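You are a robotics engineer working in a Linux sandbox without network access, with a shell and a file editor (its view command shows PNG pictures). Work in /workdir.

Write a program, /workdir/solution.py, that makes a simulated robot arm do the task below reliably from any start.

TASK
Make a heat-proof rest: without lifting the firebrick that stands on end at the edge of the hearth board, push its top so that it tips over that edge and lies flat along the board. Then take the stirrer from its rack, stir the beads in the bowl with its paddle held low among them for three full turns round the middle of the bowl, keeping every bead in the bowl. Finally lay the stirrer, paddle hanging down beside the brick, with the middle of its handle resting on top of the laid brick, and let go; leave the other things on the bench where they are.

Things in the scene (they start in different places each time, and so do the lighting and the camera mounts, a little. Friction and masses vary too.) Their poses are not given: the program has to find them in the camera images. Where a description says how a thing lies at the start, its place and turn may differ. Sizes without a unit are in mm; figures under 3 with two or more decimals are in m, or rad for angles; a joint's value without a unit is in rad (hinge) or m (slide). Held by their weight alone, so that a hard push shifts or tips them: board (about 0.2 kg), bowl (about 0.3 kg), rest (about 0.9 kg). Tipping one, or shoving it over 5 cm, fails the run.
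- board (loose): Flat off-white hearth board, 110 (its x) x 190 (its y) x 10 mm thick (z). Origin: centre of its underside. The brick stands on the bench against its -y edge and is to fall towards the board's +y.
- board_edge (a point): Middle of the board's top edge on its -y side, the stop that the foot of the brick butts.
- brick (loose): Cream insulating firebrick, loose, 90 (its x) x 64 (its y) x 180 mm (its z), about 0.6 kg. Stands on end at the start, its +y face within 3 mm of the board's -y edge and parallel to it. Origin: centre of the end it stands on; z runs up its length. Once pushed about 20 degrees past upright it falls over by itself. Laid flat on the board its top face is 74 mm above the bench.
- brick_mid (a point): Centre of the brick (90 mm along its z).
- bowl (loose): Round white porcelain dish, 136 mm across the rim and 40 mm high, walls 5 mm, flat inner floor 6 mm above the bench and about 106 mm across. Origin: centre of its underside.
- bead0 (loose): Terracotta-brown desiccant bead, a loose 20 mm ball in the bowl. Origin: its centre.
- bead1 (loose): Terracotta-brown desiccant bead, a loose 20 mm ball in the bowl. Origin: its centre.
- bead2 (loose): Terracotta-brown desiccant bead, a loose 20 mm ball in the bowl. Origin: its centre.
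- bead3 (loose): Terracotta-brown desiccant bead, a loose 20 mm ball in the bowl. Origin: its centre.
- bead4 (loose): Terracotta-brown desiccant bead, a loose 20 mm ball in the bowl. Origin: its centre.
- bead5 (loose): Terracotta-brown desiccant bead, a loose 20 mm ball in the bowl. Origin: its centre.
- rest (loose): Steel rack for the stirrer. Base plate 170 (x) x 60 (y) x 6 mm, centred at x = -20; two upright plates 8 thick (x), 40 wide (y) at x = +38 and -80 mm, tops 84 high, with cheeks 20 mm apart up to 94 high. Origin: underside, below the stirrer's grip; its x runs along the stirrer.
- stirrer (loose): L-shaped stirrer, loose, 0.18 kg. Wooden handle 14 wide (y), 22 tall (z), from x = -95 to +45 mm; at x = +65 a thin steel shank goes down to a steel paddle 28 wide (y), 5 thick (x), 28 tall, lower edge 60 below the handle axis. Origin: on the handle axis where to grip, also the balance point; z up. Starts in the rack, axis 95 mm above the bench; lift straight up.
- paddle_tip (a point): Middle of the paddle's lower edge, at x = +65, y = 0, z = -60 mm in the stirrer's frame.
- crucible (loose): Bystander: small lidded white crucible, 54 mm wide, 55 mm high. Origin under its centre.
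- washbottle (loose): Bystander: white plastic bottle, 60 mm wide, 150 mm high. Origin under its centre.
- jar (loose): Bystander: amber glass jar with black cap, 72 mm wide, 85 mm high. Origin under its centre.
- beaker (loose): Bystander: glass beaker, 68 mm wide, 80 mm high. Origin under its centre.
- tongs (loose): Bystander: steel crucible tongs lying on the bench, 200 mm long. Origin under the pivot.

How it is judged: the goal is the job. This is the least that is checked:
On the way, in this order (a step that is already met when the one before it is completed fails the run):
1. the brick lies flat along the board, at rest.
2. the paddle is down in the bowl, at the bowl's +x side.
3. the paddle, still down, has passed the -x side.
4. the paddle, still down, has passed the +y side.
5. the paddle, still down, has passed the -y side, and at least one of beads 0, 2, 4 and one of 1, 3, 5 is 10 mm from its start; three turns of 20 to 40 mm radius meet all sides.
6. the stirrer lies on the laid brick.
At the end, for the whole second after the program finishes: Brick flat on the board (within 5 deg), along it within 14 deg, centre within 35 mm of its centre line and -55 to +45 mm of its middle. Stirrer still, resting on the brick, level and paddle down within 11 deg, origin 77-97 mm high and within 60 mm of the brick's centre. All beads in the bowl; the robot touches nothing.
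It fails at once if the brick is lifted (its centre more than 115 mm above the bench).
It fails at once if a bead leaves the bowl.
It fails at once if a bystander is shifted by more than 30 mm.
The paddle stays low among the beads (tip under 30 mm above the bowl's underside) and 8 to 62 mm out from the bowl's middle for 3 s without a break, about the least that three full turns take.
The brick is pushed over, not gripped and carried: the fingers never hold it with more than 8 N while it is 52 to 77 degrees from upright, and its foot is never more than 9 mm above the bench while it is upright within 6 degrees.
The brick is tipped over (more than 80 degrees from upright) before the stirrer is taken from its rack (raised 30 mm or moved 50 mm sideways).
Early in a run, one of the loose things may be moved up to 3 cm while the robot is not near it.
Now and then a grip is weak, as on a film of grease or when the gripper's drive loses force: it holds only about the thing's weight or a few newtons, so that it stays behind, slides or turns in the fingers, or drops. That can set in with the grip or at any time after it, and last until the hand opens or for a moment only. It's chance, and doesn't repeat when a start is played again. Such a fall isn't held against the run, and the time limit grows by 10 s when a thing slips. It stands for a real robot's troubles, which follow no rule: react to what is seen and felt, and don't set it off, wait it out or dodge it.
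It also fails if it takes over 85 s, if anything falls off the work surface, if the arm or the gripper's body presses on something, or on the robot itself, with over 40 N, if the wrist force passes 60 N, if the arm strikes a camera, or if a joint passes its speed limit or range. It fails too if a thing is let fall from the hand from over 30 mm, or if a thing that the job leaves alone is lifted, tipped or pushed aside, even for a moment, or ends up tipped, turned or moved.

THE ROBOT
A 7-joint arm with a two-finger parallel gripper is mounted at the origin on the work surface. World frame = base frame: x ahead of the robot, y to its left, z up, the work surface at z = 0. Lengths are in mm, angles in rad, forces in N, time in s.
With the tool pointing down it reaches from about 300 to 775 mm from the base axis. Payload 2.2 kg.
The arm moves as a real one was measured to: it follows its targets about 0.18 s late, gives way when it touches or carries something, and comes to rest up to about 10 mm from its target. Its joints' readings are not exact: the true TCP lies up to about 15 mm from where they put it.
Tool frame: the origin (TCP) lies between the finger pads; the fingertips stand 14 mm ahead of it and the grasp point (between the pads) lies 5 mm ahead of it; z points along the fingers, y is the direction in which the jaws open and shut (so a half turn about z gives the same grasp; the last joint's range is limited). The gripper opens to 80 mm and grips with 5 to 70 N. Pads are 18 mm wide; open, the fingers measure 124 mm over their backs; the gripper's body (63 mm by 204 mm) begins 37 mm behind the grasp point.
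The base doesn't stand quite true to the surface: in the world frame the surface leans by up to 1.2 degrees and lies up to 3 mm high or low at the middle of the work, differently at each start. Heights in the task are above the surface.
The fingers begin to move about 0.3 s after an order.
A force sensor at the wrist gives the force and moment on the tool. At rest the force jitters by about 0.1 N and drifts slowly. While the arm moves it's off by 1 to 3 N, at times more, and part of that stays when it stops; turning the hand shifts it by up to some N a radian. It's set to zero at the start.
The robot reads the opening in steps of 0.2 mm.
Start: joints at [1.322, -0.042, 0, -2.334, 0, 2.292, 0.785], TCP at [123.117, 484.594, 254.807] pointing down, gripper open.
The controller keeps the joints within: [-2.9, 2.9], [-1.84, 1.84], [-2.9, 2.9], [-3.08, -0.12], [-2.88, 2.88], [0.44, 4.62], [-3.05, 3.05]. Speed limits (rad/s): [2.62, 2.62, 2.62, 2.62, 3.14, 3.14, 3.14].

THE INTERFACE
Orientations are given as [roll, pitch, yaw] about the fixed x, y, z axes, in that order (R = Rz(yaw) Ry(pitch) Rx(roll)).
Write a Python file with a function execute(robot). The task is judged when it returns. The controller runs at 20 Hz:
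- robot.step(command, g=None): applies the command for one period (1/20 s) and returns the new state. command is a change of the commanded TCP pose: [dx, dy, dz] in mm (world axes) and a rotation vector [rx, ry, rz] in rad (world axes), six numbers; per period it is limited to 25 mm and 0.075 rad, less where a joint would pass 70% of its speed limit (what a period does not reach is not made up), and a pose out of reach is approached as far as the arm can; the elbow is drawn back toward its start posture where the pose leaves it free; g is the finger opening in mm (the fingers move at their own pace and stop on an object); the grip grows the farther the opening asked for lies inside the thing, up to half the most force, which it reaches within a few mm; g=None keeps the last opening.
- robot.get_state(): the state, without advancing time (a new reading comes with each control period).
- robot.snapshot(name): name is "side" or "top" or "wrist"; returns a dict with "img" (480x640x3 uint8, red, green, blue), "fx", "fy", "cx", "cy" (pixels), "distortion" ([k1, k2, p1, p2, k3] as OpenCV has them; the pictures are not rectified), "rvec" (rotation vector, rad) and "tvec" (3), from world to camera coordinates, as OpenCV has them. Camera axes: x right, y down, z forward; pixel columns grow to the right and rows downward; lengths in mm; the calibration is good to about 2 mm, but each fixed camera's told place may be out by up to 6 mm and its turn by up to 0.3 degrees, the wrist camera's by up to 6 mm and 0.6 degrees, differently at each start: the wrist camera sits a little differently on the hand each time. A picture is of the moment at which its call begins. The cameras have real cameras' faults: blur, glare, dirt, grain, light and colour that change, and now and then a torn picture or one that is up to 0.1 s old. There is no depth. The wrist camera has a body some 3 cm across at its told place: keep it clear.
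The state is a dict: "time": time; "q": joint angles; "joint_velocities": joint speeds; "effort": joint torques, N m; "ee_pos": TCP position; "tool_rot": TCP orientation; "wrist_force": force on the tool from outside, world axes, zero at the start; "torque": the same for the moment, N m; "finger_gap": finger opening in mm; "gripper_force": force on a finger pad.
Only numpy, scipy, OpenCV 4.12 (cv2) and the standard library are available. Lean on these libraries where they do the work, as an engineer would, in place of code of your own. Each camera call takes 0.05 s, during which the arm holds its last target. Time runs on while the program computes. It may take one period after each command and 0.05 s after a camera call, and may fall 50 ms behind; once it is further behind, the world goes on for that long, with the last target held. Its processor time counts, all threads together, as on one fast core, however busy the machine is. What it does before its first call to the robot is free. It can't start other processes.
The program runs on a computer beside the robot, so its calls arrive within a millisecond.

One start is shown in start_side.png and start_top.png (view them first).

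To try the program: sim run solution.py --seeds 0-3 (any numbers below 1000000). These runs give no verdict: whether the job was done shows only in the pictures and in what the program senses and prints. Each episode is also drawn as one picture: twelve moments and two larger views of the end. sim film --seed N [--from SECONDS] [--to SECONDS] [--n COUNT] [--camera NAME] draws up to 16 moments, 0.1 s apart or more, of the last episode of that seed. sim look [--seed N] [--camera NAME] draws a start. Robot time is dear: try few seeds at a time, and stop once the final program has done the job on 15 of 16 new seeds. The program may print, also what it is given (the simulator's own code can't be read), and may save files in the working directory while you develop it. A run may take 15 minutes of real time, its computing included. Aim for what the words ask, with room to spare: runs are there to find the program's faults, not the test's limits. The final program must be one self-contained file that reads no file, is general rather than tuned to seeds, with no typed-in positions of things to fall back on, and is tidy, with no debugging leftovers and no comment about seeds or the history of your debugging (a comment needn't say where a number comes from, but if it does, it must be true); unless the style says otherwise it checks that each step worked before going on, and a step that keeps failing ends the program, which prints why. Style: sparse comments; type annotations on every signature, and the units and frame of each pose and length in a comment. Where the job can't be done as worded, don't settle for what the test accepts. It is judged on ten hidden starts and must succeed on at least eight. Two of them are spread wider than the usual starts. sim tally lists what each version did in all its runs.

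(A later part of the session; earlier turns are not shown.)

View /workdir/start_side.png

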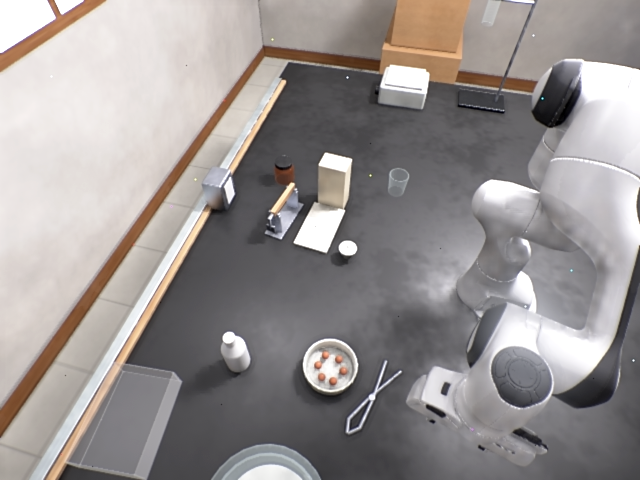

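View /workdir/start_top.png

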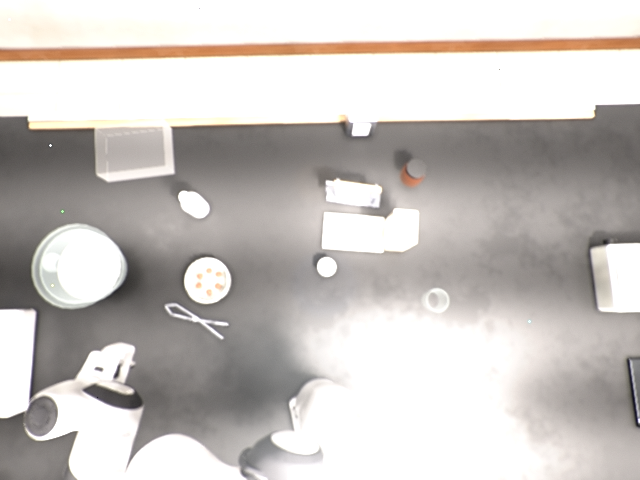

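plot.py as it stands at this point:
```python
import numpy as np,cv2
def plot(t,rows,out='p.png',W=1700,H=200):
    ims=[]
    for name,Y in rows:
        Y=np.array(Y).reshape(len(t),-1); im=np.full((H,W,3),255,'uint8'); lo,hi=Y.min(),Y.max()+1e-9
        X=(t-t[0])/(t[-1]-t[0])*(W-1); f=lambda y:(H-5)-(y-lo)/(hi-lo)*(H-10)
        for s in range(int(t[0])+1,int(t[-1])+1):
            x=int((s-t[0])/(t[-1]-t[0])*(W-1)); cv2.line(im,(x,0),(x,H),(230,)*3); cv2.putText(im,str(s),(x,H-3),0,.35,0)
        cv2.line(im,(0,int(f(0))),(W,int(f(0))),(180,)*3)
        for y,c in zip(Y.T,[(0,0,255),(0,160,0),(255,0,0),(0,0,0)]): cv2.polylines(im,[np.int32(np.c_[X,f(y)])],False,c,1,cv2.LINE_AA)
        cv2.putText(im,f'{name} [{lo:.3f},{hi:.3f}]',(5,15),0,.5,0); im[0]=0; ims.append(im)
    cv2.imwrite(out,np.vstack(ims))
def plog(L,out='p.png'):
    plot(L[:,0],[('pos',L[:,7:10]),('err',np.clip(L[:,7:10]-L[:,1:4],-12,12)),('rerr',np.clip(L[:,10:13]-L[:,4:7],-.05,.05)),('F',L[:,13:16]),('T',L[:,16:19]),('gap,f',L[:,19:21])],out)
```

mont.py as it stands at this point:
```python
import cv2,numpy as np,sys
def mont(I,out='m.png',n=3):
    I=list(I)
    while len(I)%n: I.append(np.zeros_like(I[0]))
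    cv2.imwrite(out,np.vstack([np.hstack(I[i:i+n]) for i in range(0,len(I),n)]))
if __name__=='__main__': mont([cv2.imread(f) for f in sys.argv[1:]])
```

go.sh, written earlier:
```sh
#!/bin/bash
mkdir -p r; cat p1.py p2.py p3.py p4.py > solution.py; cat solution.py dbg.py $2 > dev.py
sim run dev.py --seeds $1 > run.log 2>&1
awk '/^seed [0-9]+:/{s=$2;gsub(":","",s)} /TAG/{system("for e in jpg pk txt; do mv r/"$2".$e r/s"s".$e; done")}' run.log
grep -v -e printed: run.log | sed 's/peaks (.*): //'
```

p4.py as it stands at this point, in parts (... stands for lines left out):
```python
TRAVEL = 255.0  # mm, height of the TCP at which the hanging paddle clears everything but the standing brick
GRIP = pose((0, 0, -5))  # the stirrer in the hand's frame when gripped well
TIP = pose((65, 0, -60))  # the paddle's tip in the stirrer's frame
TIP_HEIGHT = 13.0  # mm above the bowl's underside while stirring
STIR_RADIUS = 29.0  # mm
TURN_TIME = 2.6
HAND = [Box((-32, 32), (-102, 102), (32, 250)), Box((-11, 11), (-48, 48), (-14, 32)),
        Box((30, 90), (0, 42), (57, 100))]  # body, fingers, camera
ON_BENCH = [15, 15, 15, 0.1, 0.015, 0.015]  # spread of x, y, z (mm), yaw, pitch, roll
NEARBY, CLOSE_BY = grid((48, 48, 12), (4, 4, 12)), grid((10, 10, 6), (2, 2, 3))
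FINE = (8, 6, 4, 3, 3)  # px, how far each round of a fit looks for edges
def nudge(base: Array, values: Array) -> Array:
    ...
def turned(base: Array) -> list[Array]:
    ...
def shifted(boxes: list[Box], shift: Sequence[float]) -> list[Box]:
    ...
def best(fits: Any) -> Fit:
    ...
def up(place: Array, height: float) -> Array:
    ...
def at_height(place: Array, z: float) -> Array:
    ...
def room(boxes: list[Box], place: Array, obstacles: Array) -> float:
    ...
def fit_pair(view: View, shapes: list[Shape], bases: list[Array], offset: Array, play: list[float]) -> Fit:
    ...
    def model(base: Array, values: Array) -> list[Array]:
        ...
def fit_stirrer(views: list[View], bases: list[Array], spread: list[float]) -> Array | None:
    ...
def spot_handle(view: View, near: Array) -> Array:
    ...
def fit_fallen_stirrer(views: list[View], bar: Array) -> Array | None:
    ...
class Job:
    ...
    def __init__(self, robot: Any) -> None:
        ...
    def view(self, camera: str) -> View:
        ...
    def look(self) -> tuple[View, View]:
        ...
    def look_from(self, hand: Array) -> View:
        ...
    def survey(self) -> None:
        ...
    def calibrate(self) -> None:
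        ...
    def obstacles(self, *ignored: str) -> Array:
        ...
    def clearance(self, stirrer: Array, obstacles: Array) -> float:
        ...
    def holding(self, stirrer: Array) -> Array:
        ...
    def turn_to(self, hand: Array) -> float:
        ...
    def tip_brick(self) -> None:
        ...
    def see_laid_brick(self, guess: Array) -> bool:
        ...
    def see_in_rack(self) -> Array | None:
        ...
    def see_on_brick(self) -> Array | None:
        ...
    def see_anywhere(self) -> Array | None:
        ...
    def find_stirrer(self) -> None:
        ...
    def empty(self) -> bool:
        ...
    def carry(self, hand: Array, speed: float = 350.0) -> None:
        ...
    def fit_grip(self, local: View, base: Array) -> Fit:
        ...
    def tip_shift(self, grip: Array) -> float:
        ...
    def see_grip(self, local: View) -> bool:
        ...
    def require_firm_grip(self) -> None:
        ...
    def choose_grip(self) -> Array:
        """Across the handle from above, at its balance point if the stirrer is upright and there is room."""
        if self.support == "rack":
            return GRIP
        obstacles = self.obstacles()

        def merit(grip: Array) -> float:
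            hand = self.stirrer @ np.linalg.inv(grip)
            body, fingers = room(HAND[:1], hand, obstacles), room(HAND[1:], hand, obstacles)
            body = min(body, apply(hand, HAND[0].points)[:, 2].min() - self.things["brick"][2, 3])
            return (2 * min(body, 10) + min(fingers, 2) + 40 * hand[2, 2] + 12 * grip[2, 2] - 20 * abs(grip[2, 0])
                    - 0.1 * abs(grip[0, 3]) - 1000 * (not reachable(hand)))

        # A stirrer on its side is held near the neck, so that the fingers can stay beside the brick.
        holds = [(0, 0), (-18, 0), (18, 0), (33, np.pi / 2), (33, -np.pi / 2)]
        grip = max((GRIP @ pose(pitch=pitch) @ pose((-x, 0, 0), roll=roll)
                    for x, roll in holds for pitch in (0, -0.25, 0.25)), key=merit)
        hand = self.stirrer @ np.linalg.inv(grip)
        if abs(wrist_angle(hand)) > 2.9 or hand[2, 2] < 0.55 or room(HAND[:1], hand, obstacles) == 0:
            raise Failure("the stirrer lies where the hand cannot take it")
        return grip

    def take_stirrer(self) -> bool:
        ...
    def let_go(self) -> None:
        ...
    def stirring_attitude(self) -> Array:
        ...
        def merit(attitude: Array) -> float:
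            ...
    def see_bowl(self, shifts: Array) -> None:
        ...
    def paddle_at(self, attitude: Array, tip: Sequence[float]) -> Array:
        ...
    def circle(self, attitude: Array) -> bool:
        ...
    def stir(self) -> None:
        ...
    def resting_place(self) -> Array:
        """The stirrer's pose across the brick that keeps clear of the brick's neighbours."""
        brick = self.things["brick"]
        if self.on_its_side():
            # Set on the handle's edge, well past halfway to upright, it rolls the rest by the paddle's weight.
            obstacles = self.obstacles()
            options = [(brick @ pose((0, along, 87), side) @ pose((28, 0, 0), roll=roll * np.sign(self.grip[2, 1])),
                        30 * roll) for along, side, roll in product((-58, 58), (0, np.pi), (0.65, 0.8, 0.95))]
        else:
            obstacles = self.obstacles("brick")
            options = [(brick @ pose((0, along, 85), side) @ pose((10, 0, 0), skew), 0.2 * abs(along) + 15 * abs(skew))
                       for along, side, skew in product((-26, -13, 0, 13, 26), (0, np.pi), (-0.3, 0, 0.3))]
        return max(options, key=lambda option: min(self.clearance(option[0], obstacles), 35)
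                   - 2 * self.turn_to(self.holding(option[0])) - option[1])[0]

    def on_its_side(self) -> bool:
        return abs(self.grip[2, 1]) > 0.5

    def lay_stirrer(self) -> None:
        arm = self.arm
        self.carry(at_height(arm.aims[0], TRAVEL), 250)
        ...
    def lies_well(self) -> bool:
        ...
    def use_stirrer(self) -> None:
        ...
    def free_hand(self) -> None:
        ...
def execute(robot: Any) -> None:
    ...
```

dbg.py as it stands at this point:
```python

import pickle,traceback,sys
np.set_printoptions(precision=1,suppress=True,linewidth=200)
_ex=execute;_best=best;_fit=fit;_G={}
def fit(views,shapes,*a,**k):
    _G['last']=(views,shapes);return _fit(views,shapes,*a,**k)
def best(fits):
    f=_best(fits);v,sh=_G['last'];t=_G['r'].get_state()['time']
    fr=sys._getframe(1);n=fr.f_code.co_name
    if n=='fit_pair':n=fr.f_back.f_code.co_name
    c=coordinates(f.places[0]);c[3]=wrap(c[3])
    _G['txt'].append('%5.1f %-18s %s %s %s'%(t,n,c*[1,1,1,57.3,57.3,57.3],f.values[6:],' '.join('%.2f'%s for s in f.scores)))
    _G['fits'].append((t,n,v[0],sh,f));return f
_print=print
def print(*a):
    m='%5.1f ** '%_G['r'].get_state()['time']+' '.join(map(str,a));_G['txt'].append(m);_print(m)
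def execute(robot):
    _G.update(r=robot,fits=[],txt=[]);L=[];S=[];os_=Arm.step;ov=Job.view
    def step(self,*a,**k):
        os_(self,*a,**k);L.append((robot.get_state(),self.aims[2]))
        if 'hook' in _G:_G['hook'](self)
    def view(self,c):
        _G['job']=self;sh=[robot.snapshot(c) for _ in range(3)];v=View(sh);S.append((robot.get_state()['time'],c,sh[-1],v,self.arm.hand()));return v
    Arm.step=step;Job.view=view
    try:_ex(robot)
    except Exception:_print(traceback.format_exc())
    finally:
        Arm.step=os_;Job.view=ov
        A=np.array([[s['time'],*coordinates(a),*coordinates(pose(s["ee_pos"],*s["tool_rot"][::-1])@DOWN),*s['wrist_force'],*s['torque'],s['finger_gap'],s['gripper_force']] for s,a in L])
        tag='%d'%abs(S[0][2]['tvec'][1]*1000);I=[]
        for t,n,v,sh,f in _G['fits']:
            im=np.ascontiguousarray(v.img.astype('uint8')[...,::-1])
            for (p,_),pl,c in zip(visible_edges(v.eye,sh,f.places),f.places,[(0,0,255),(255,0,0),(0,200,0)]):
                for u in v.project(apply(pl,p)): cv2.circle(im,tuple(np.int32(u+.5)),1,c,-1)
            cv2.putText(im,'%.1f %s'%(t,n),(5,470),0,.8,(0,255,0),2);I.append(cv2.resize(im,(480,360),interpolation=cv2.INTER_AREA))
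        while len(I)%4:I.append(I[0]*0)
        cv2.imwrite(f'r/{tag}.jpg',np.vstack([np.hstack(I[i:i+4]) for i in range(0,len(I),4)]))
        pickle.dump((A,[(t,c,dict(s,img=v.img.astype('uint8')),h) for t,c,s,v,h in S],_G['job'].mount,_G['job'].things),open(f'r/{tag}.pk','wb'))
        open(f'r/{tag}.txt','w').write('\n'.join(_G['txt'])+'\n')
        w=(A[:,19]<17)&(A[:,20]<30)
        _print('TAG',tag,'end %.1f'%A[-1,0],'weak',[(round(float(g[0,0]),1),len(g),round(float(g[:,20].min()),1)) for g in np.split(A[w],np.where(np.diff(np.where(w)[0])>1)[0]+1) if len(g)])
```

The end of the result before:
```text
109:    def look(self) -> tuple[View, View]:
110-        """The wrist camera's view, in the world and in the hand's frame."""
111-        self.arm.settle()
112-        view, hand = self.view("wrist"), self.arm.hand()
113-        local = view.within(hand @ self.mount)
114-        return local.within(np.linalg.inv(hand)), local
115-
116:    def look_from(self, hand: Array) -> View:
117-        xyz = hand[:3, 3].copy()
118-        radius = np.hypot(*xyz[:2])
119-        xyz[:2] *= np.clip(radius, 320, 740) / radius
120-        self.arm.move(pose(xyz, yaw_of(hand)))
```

```bash
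cd /workdir; python3 - <<'E'
s=open('p4.py').read()
s=s.replace("pose((28, 0, 0), roll=","pose((31, 0, 0), roll=").replace("(33, np.pi / 2), (33, -np","(35, np.pi / 2), (35, -np")
s=s.replace("            obstacles = self.obstacles()\n            options","            options").replace('            obstacles = self.obstacles("brick")\n            options',"            options")
a=s.index("        return max(options, key=lambda option");b=s.index("    def on_its_side")
s=s[:a]+'''        neighbours, everything = self.obstacles("brick"), self.obstacles()

        def merit(option: tuple[Array, float]) -> float:
            place, cost = option
            hand = self.holding(place)
            return (min(self.clearance(place, neighbours), 3 * room(HAND[:1], hand, everything), 35)
                    - 2 * self.turn_to(hand) - cost)

        return max(options, key=merit)[0]

'''+s[b:]
open('p4.py','w').write(s)
s=open('dbg.py').read()
s=s.replace("    Arm.step=step;Job.view=view\n","""    Arm.step=step;Job.view=view
    GL=[];og=Job.fit_grip;ol=Job.lies_well;of=Arm.feel
    def fg(self,local,base):
        f=og(self,local,base)
        if sys._getframe(1).f_code.co_name=='circle':GL.append((local,self.grip,np.linalg.inv(self.arm.hand())@self.things['bowl']))
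        return f
    def lw(self):
        r=np.linalg.inv(self.things['brick'])@self.stirrer;_print('on brick',r[:3,3],'tilt %.1f'%np.degrees(np.arccos(min(r[2,2],1))));return ol(self)
    def feel(self,h,sp,f):
        r=of(self,h,sp,f)
        if r:_G['txt'].append('%5.1f contact %s %s'%(self.read('time'),sys._getframe(1).f_code.co_name,(self.hand()-h)[:3,3]))
        return r
    Job.fit_grip=fg;Job.lies_well=lw;Arm.feel=feel
""")
s=s.replace("        Arm.step=os_;Job.view=ov\n","""        Arm.step=os_;Job.view=ov;Job.fit_grip=og;Job.lies_well=ol;Arm.feel=of
        T=np.array([(np.linalg.inv(_fit([v],[BOWL,STIRRER],lambda p:[nudge(b,p),g],[15]*3,(30,24,16,10,6,4)).places[0])@g@TIP)[:3,3] for v,g,b in GL]).reshape(-1,3)
        _print('seen r',np.hypot(T[:,0],T[:,1]).round(),'z',T[:,2].round())
""")
s=s.replace("if n=='fit_pair'","if n in('fit_pair','fit_stirrer')").replace("(A[:,20]<30)","(A[:,20]<30)&(A[:,20]>0)")
open('dbg.py','w').write(s)
E
./go.sh 4-11; grep -h contact r/s{4..11}.txt; cat r/s11.txt r/s9.txt
```

```text
seed 4: ran (48.52 s, 2.67 s of it while the program computed)
  {'wrist_N': 7.09, 'joint_speed': 0.44}
    on brick [-5.6 -3.1 84.9] tilt 1.5
     46.9 ** Done: brick laid, beads stirred, stirrer resting on the brick.
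    seen r [27. 31. 29. 29. 28. 28. 30. 32. 23.] z [12. 14. 13. 13. 14. 12. 14. 14. 13.]
    TAG 498081 end 46.7 weak []
seed 5: ran (46.1 s, 2.6 s of it while the program computed)
  {'wrist_N': 7.69, 'joint_speed': 0.41}
    on brick [12.5 -5.2 85.9] tilt 2.6
     44.5 ** Done: brick laid, beads stirred, stirrer resting on the brick.
    seen r [29. 29. 29. 28. 31. 27. 29. 29. 18.] z [13. 14. 13. 13. 14. 14. 14. 13. 13.]
    TAG 486532 end 44.3 weak []
seed 6: stopped at 85.00 s: out of time (85.0 s, 3.76 s of it while the program computed)
  {'wrist_N': 10.77, 'joint_speed': 0.39}
    on brick [12.8 -5.  83.6] tilt 10.6
    on brick [12.3 -2.6 83.5] tilt 10.0
    on brick [12.3 -2.9 83.5] tilt 10.2
    on brick [12.4 -3.  83.5] tilt 10.0
    seen r [28. 31. 28. 30. 29. 28. 29. 30. 22.] z [13. 14. 13. 13. 14. 13. 14. 13. 13.]
    TAG 500569 end 85.0 weak [(42.4, 1, 0.7)]
seed 7: ran (47.13 s, 2.68 s of it while the program computed)
  {'wrist_N': 3.51, 'joint_speed': 0.39}
    on brick [-9.2 -4.2 85.6] tilt 7.3
     45.5 ** Done: brick laid, beads stirred, stirrer resting on the brick.
    seen r [30. 30. 28. 28. 32. 25. 30. 30. 17.] z [13. 13. 14. 11. 14. 13. 12. 15. 12.]
    TAG 490933 end 45.3 weak []
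seed 8: ran (45.19 s, 2.49 s of it while the program computed)
  {'wrist_N': 7.85, 'joint_speed': 0.33}
    on brick [14.1 -3.8 86.2] tilt 0.4
     43.6 ** Done: brick laid, beads stirred, stirrer resting on the brick.
    seen r [28. 30. 28. 30. 29. 27. 30. 29. 23.] z [11. 14. 12. 12. 14. 11. 13. 12. 12.]
    TAG 493802 end 43.4 weak []
seed 9: ran (45.73 s, 2.58 s of it while the program computed)
  {'wrist_N': 3.44, 'joint_speed': 0.38}
     44.1 ** Stopped: cannot feel the brick under the stirrer.
    seen r [28. 30. 29. 28. 31. 29. 30. 28. 19.] z [13. 14. 14. 12. 14. 13. 14. 14. 12.]
    TAG 505539 end 43.9 weak []
seed 10: ran (57.15 s, 3.5 s of it while the program computed)
  {'wrist_N': 4.55, 'joint_speed': 0.45}
     17.0 ** Gripping the stirrer again: the grip is weak.
    on brick [-6.6 -1.9 85.6] tilt 8.6
     55.5 ** Done: brick laid, beads stirred, stirrer resting on the brick.
    seen r [28. 30. 28. 29. 28. 28. 29. 29. 19.] z [13. 14. 12. 14. 13. 12. 14. 12. 13.]
    TAG 473753 end 55.3 weak [(16.3, 21, 19.0)]
seed 11: ran (45.91 s, 2.76 s of it while the program computed)
  {'wrist_N': 8.03, 'joint_speed': 0.23}
    on brick [-5.8 -2.9 84.5] tilt 0.1
     44.3 ** Done: brick laid, beads stirred, stirrer resting on the brick.
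    seen r [26. 32. 27. 32. 28. 27. 32. 27. 24.] z [11. 13. 14. 11. 15. 13. 12. 14. 12.]
    TAG 490544 end 44.1 weak []
seed 4 drawn, picture: /workdir/pics/film_38_4.png
seed 5 drawn, picture: /workdir/pics/film_38_5.png
seed 6 drawn, picture: /workdir/pics/film_38_6.png
seed 7 drawn, picture: /workdir/pics/film_38_7.png
seed 8 drawn, picture: /workdir/pics/film_38_8.png
seed 9 drawn, picture: /workdir/pics/film_38_9.png
seed 10 drawn, picture: /workdir/pics/film_38_10.png
seed 11 drawn, picture: /workdir/pics/film_38_11.png
8 run
 43.5 contact lay_stirrer [-0.1 -0.7 16.1]
 41.5 contact lay_stirrer [ 0.9  0.3 15.3]
 42.1 contact lay_stirrer [ 0.2 -0.2 11.2]
 47.5 contact take_stirrer [0.3 0.4 5.5]
 53.9 contact lay_stirrer [ 0.   0.1 15.8]
 59.2 contact take_stirrer [ 0.4 -1.3  4. ]
 65.5 contact lay_stirrer [ 0.1  0.3 15.1]
 70.8 contact take_stirrer [ 0.5 -0.8  4.5]
 77.2 contact lay_stirrer [ 0.2  0.3 15.2]
 82.5 contact take_stirrer [0.3 0.2 5.6]
 42.6 contact lay_stirrer [ 0.2  0.4 16. ]
 40.5 contact lay_stirrer [-0.2  1.  15.1]
 52.5 contact lay_stirrer [ 0.2 -0.6 16.6]
 41.3 contact lay_stirrer [ 0.  -0.6 14.6]
  1.1 calibrate          [-3.8 -1.6 -2.2 -0.4  0.   0. ] [] 0.89
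  4.2 tip_brick          [508.7  83.8  -0.9 -12.6  -1.8   0.1] [-0.7  0.5  0. ] 0.83 1.00
  9.8 see_laid_brick     [534.1 186.2   2.2 -12.3  -1.9  -0. ] [-1.7 17.7  0. ] 0.97 1.00
 12.1 see_in_rack        [628.2 -98.8   7.5  81.4   1.2  -0.9] [ 0.8  1.3 -0. ] 0.89 0.77
 13.8 take_stirrer       [624.9 -93.  102.6  81.5   1.2  -1.1] [] 0.96 0.72
 16.7 see_grip           [ 0.5  0.2 -5.3 -0.2  0.2 -0.2] [] 0.90 0.67 0.05
 19.9 see_grip           [ 0.9  0.4 -5.  -0.1  0.2 -0.1] [] 0.88 0.81 0.01
 20.0 see_bowl           [ 460.7 -250.3    6.6    0.     0.     0. ] [] 1.00 0.66
 22.3 see_grip           [ 1.3  0.8 -4.9 -0.2 -0.1 -0.1] [] 0.93 0.90 0.00
 22.3 see_bowl           [ 461.  -247.2    5.8    0.     0.     0. ] [] 0.99 0.26
 31.7 see_grip           [ 0.8  0.6 -5.1 -0.3 -0.8 -0.3] [] 0.85 0.76 0.00
 34.9 see_grip           [ 0.5  0.4 -5.  -0.2 -0.9 -0.3] [] 0.90 0.69 0.01
 39.2 see_grip           [ 1.2  0.9 -3.1 -0.5  1.  -0.3] [] 0.88 0.83 0.00
 41.3 contact lay_stirrer [ 0.  -0.6 14.6]
 44.3 see_on_brick       [525.1 185.2  86.5 167.7   1.9  -0. ] [] 0.86 0.69
 44.3 ** Done: brick laid, beads stirred, stirrer resting on the brick.
  1.1 calibrate          [ 0.7 -2.4  1.1 -0.1  0.   0. ] [] 0.85
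  6.0 tip_brick          [ 416.  -424.6    7.     8.8    0.5   -0.8] [ 0.   0.6 -0. ] 1.00 1.00
 11.6 see_laid_brick     [ 394.2 -311.9   30.6    8.8    0.4   -0.9] [ 8.3  2.7 -0. ] 0.72 0.88
 14.3 see_in_rack        [717.7  62.5   3.5  88.6   1.2  -0.6] [1.2 0.9 0. ] 0.95 0.92
 15.7 take_stirrer       [714.6  68.9  99.6  88.8   1.3  -0.7] [] 0.85 0.74
 18.6 see_grip           [ 0.6 -0.  -3.5 -0.  -0.  -0.1] [] 0.78 0.80 0.10
 21.7 see_grip           [ 0.8  0.3 -2.6 -0.3 -0.2  0. ] [] 0.92 0.93 0.07
 21.8 see_bowl           [549.9 274.2   4.4   0.    0.    0. ] [] 0.97 0.64
 24.1 see_grip           [ 0.4  0.7 -3.2 -0.3 -0.2 -0.1] [] 1.00 0.84 0.02
 24.1 see_bowl           [547.  276.9   4.4   0.    0.    0. ] [] 1.00 0.26
 35.9 see_grip           [ 0.6  0.3 -2.6 -0.3 -0.  -0.2] [] 0.83 0.86 0.03
 40.4 see_grip           [ 0.6  0.4 -2.3 -0.2 -0.4 -0.1] [] 0.90 0.78 0.11
 44.1 see_grip           [ 1.   0.3 -2.9  0.1  0.5 -0.4] [] 0.92 0.80 0.06
 44.1 ** Stopped: cannot feel the brick under the stirrer.
```

```bash
cd /workdir; cat r/s6.txt; grep -h -e laid -e tip_b r/s{4..11}.txt; head -12 r/s10.txt; python3 -c "
import pickle
from plot import *
from mont import mont
A=pickle.load(open('r/s10.pk','rb'))[0];plog(A[(A[:,0]>13)&(A[:,0]<30)])
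I=[]
for s,t in ((9,11.6),(6,45),(7,45.5),(10,55.5),(5,44.5),(11,44.3)):
    S=pickle.load(open(f'r/s{s}.pk','rb'))[1];I.append(min(S,key=lambda x:abs(x[0]-t))[2]['img'][...,::-1])
mont(I)"
```

View /workdir/m.png

View /workdir/p.png

```text
  1.1 calibrate          [ 1.1 -2.   3.5  0.2  0.   0. ] [] 0.79
  4.4 tip_brick          [511.5   1.8   6.6  -3.1  -0.3  -0.3] [5.9 0.7 0. ] 0.97 1.00
  9.9 see_laid_brick     [517.6 135.7  12.7  -3.   -0.3  -0.6] [ 8.5 -7.3 -0. ] 0.84 1.00
 11.9 see_in_rack        [654.4 120.3   8.2 101.    0.8  -0.1] [-1.6  0.5 -0. ] 0.90 0.88
 13.7 take_stirrer       [653.7 123.4 101.4 100.7   0.9   0.5] [] 0.86 0.84
 16.5 see_grip           [ 1.4 -0.1 -2.  -0.2 -0.2 -0. ] [] 0.85 0.81 0.09
 20.1 see_grip           [ 1.7  0.1 -0.9 -0.2  0.   0.2] [] 0.94 0.69 0.11
 20.2 see_bowl           [ 644.8 -124.5    9.9    0.     0.     0. ] [] 0.99 0.51
 24.1 see_grip           [ 1.3  0.1 -1.4 -0.4  0.4 -0. ] [] 0.90 0.63 0.14
 24.2 see_bowl           [ 643.6 -117.7    9.4    0.     0.     0. ] [] 1.00 0.51
 35.5 see_grip           [ 1.5  0.1 -1.  -0.3  0.  -0.2] [] 0.87 0.74 0.12
 36.6 see_grip           [ 1.6  0.2 -0.9 -0.4  0.2 -0.2] [] 0.79 0.63 0.11
 39.7 see_grip           [ 1.3  0.7 -0.6 -0.4  0.2 -0.1] [] 0.90 0.90 0.05
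 42.1 contact lay_stirrer [ 0.2 -0.2 11.2]
 45.0 see_on_brick       [529.8 130.9  96.4  -2.8  -0.8 -11.2] [] 0.97 0.60
 46.5 take_stirrer       [528.7 135.5  93.   -2.9  -0.8 -11.1] [] 0.70 0.54
 47.5 contact take_stirrer [0.3 0.4 5.5]
 49.7 see_grip           [-0.9  1.1 -5.7  0.5  1.1  0.3] [] 0.39 0.69 0.11
 51.8 see_grip           [-0.7  1.2 -3.7  0.4  0.2  0.5] [] 0.57 0.58 0.08
 53.9 contact lay_stirrer [ 0.   0.1 15.8]
 56.8 see_on_brick       [529.4 133.4  96.3  -4.3  -0.9 -10.6] [] 0.97 0.63
 58.2 take_stirrer       [528.4 139.5  93.8  -3.   -0.8  -9.7] [] 0.61 0.57
 59.2 contact take_stirrer [ 0.4 -1.3  4. ]
 61.3 see_grip           [-1.   0.9 -5.5  0.1  0.6  0.4] [] 0.62 0.71 0.10
 63.3 see_grip           [-1.   1.  -3.7  0.  -0.1  0.7] [] 0.57 0.72 0.07
 65.5 contact lay_stirrer [ 0.1  0.3 15.1]
 68.4 see_on_brick       [529.4 133.   96.3  -3.9  -1.  -10.8] [] 0.97 0.58
 69.8 take_stirrer       [528.7 139.4  93.5  -2.6  -0.7 -10.3] [] 0.61 0.60
 70.8 contact take_stirrer [ 0.5 -0.8  4.5]
 72.9 see_grip           [-1.3  1.  -5.6  0.1  0.7  0.4] [] 0.40 0.64 0.11
 75.0 see_grip           [-1.1  1.1 -3.8 -0.  -0.   0.7] [] 0.60 0.65 0.12
 77.2 contact lay_stirrer [ 0.2  0.3 15.2]
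 80.1 see_on_brick       [529.4 133.   96.3  -3.9  -0.9 -10.6] [] 0.97 0.61
 81.5 take_stirrer       [528.5 137.5  92.6  -3.8  -0.9 -10.6] [] 0.69 0.52
 82.5 contact take_stirrer [0.3 0.2 5.6]
 84.7 see_grip           [-1.   1.1 -6.   0.5  1.1  0.2] [] 0.37 0.62 0.12
  4.3 tip_brick          [569.2 205.3   7.9 -11.5  -0.9  -0.7] [-1.2 -0.4  0. ] 1.00 1.00
 10.1 see_laid_brick     [591.3 308.8   7.2 -11.1  -0.9  -0.5] [-0.9 19.8  0. ] 0.89 1.00
 46.9 ** Done: brick laid, beads stirred, stirrer resting on the brick.
  5.9 tip_brick          [ 507.5 -338.6   -1.2   -5.6   -0.3   -0.1] [-8.2  0.7  0. ] 1.00 1.00
 11.5 see_laid_brick     [ 524.  -230.2    1.7   -4.9   -0.3   -0.1] [-8.7  5.8  0. ] 0.96 0.69
 44.5 ** Done: brick laid, beads stirred, stirrer resting on the brick.
  4.4 tip_brick          [511.5   1.8   6.6  -3.1  -0.3  -0.3] [5.9 0.7 0. ] 0.97 1.00
  9.9 see_laid_brick     [517.6 135.7  12.7  -3.   -0.3  -0.6] [ 8.5 -7.3 -0. ] 0.84 1.00
  6.0 tip_brick          [ 436.9 -439.2    0.    -7.    -0.4   -0.4] [0.8 0.8 0. ] 1.00 1.00
 11.6 see_laid_brick     [ 454.3 -333.7    2.3   -6.8   -0.3   -0.6] [ 0.8 17.8 -0. ] 0.89 1.00
 45.5 ** Done: brick laid, beads stirred, stirrer resting on the brick.
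  3.7 tip_brick          [411.7 167.7   3.4   9.2  -1.2  -0.2] [1.4 0.5 0. ] 0.95 1.00
  9.2 see_laid_brick     [396.5 276.2   4.6   8.9  -1.2  -0.4] [  0.1 -13.8   0. ] 0.85 0.84
 43.6 ** Done: brick laid, beads stirred, stirrer resting on the brick.
  6.0 tip_brick          [ 416.  -424.6    7.     8.8    0.5   -0.8] [ 0.   0.6 -0. ] 1.00 1.00
 11.6 see_laid_brick     [ 394.2 -311.9   30.6    8.8    0.4   -0.9] [ 8.3  2.7 -0. ] 0.72 0.88
  4.8 tip_brick          [592.3  25.6   6.2  -9.5  -0.3  -0.3] [-7.   0.6  0. ] 1.00 1.00
 10.4 see_laid_brick     [614.2 131.7   7.5  -9.3  -0.3  -0.2] [-8.9 17.8  0. ] 1.00 1.00
 55.5 ** Done: brick laid, beads stirred, stirrer resting on the brick.
  4.2 tip_brick          [508.7  83.8  -0.9 -12.6  -1.8   0.1] [-0.7  0.5  0. ] 0.83 1.00
  9.8 see_laid_brick     [534.1 186.2   2.2 -12.3  -1.9  -0. ] [-1.7 17.7  0. ] 0.97 1.00
 44.3 ** Done: brick laid, beads stirred, stirrer resting on the brick.
  1.0 calibrate          [-2.9  3.4 -3.8  0.2  0.   0. ] [] 0.94
  4.8 tip_brick          [592.3  25.6   6.2  -9.5  -0.3  -0.3] [-7.   0.6  0. ] 1.00 1.00
 10.4 see_laid_brick     [614.2 131.7   7.5  -9.3  -0.3  -0.2] [-8.9 17.8  0. ] 1.00 1.00
 12.6 see_in_rack        [661.1 -89.5   7.4  54.5   0.4  -0.3] [ 1.5  0.3 -0. ] 0.94 0.88
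 14.0 take_stirrer       [661.2 -85.9 108.   54.3   0.6  -0.7] [] 0.91 0.81
 17.0 see_grip           [ 2.2  0.6 -8.3 -0.2  0.7 -0.3] [] 0.88 0.71 0.10
 17.0 ** Gripping the stirrer again: the grip is weak.
 20.5 see_in_rack        [660.5 -91.3   6.1  54.4   0.5  -0.4] [ 1.5  0.  -0. ] 0.98 0.90
 22.2 take_stirrer       [661.6 -86.  104.8  54.    0.6  -0.1] [] 0.90 0.87
 25.0 see_grip           [ 0.8  0.1 -5.2 -0.1  0.6 -0.1] [] 0.89 0.77 0.05
 28.9 see_grip           [ 1.2  0.1 -4.6 -0.2 -0.   0.3] [] 0.85 0.75 0.06
 29.0 see_bowl           [ 509.3 -328.4    8.3    0.     0.     0. ] [] 1.00 0.58
```

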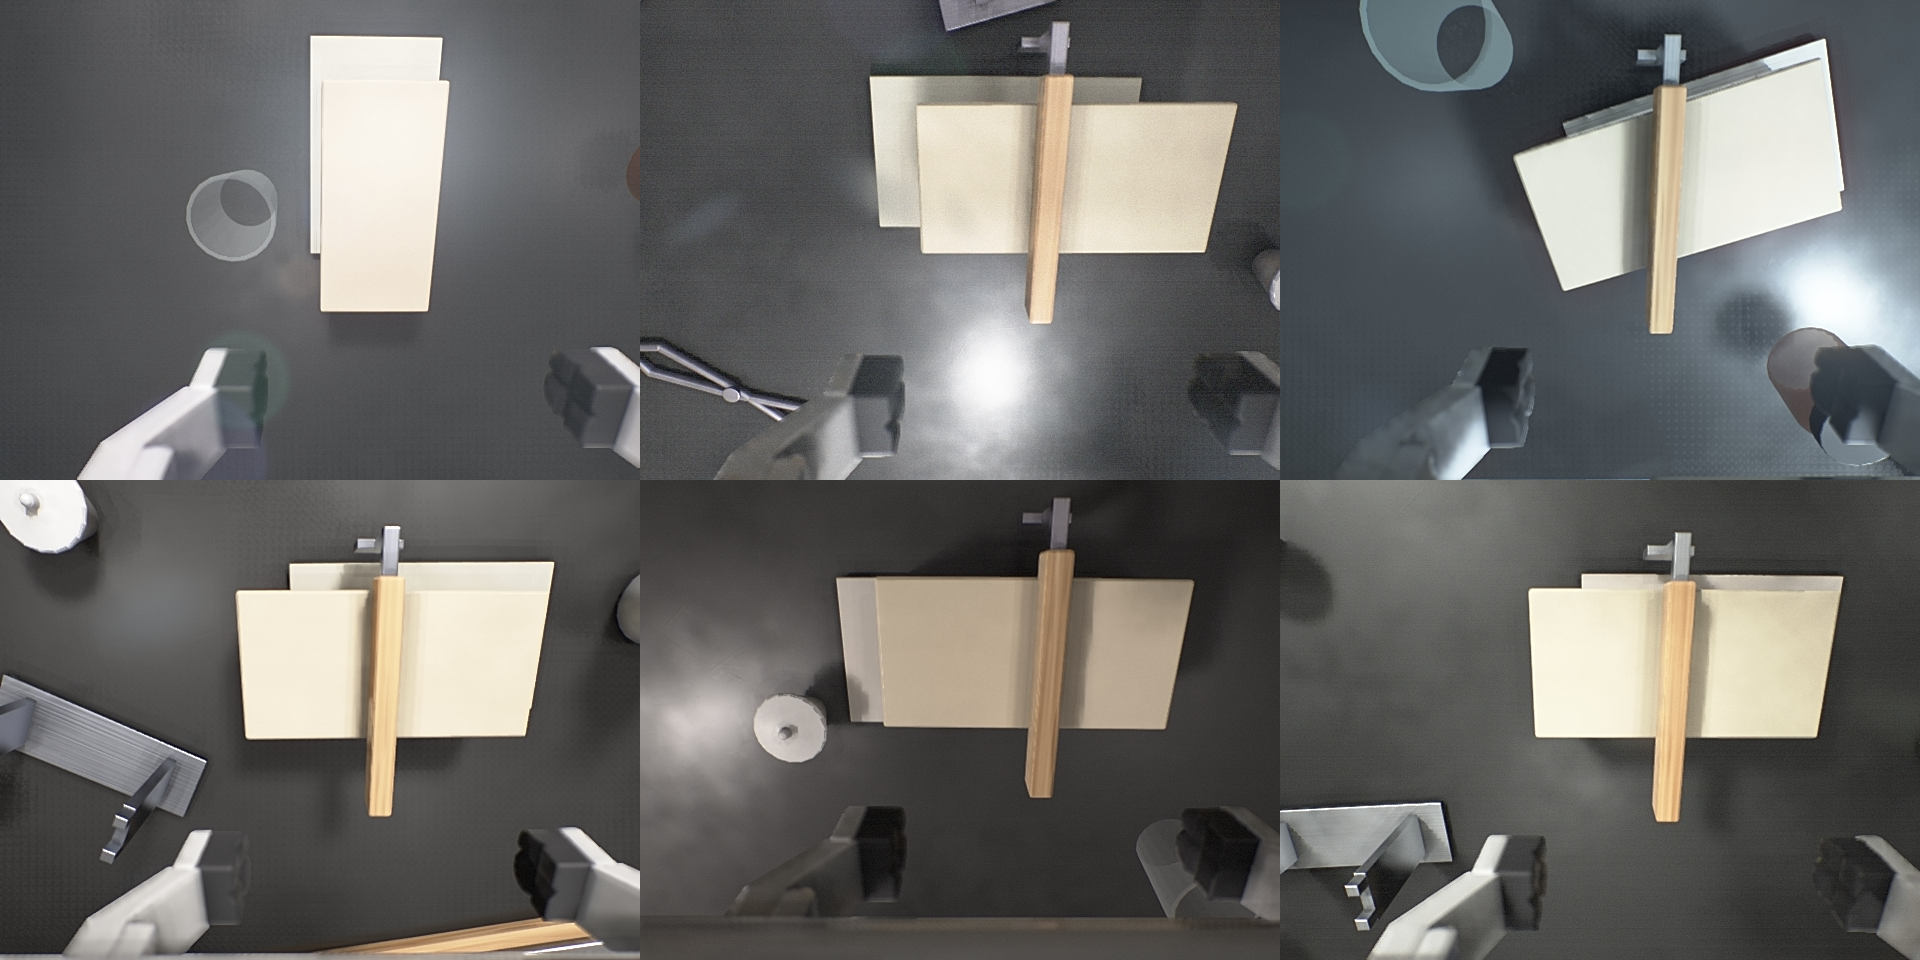

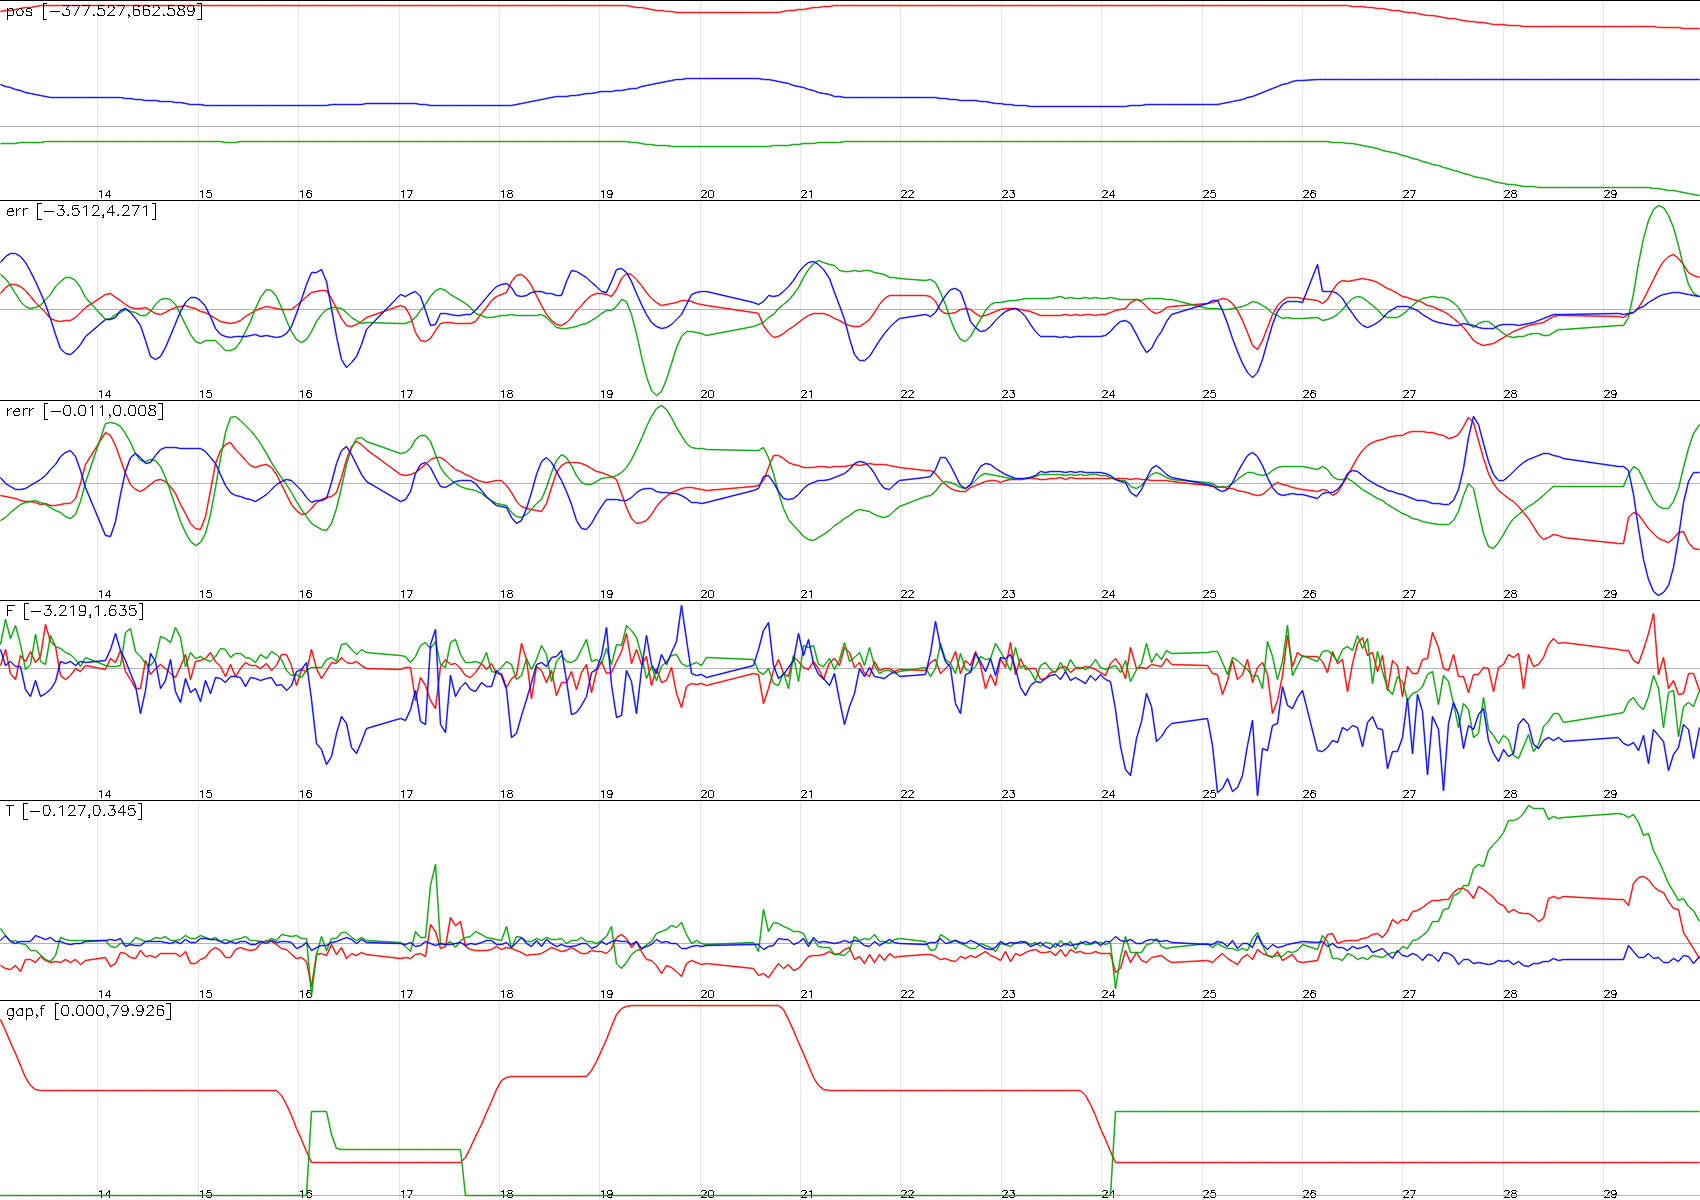

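```bash
cd /workdir; python3 -c "
import cv2
from mont import mont
mont([cv2.imread(f'r/s{s}.jpg')[:360,960:1440] for s in range(12)],n=4)"
```

View /workdir/m.png

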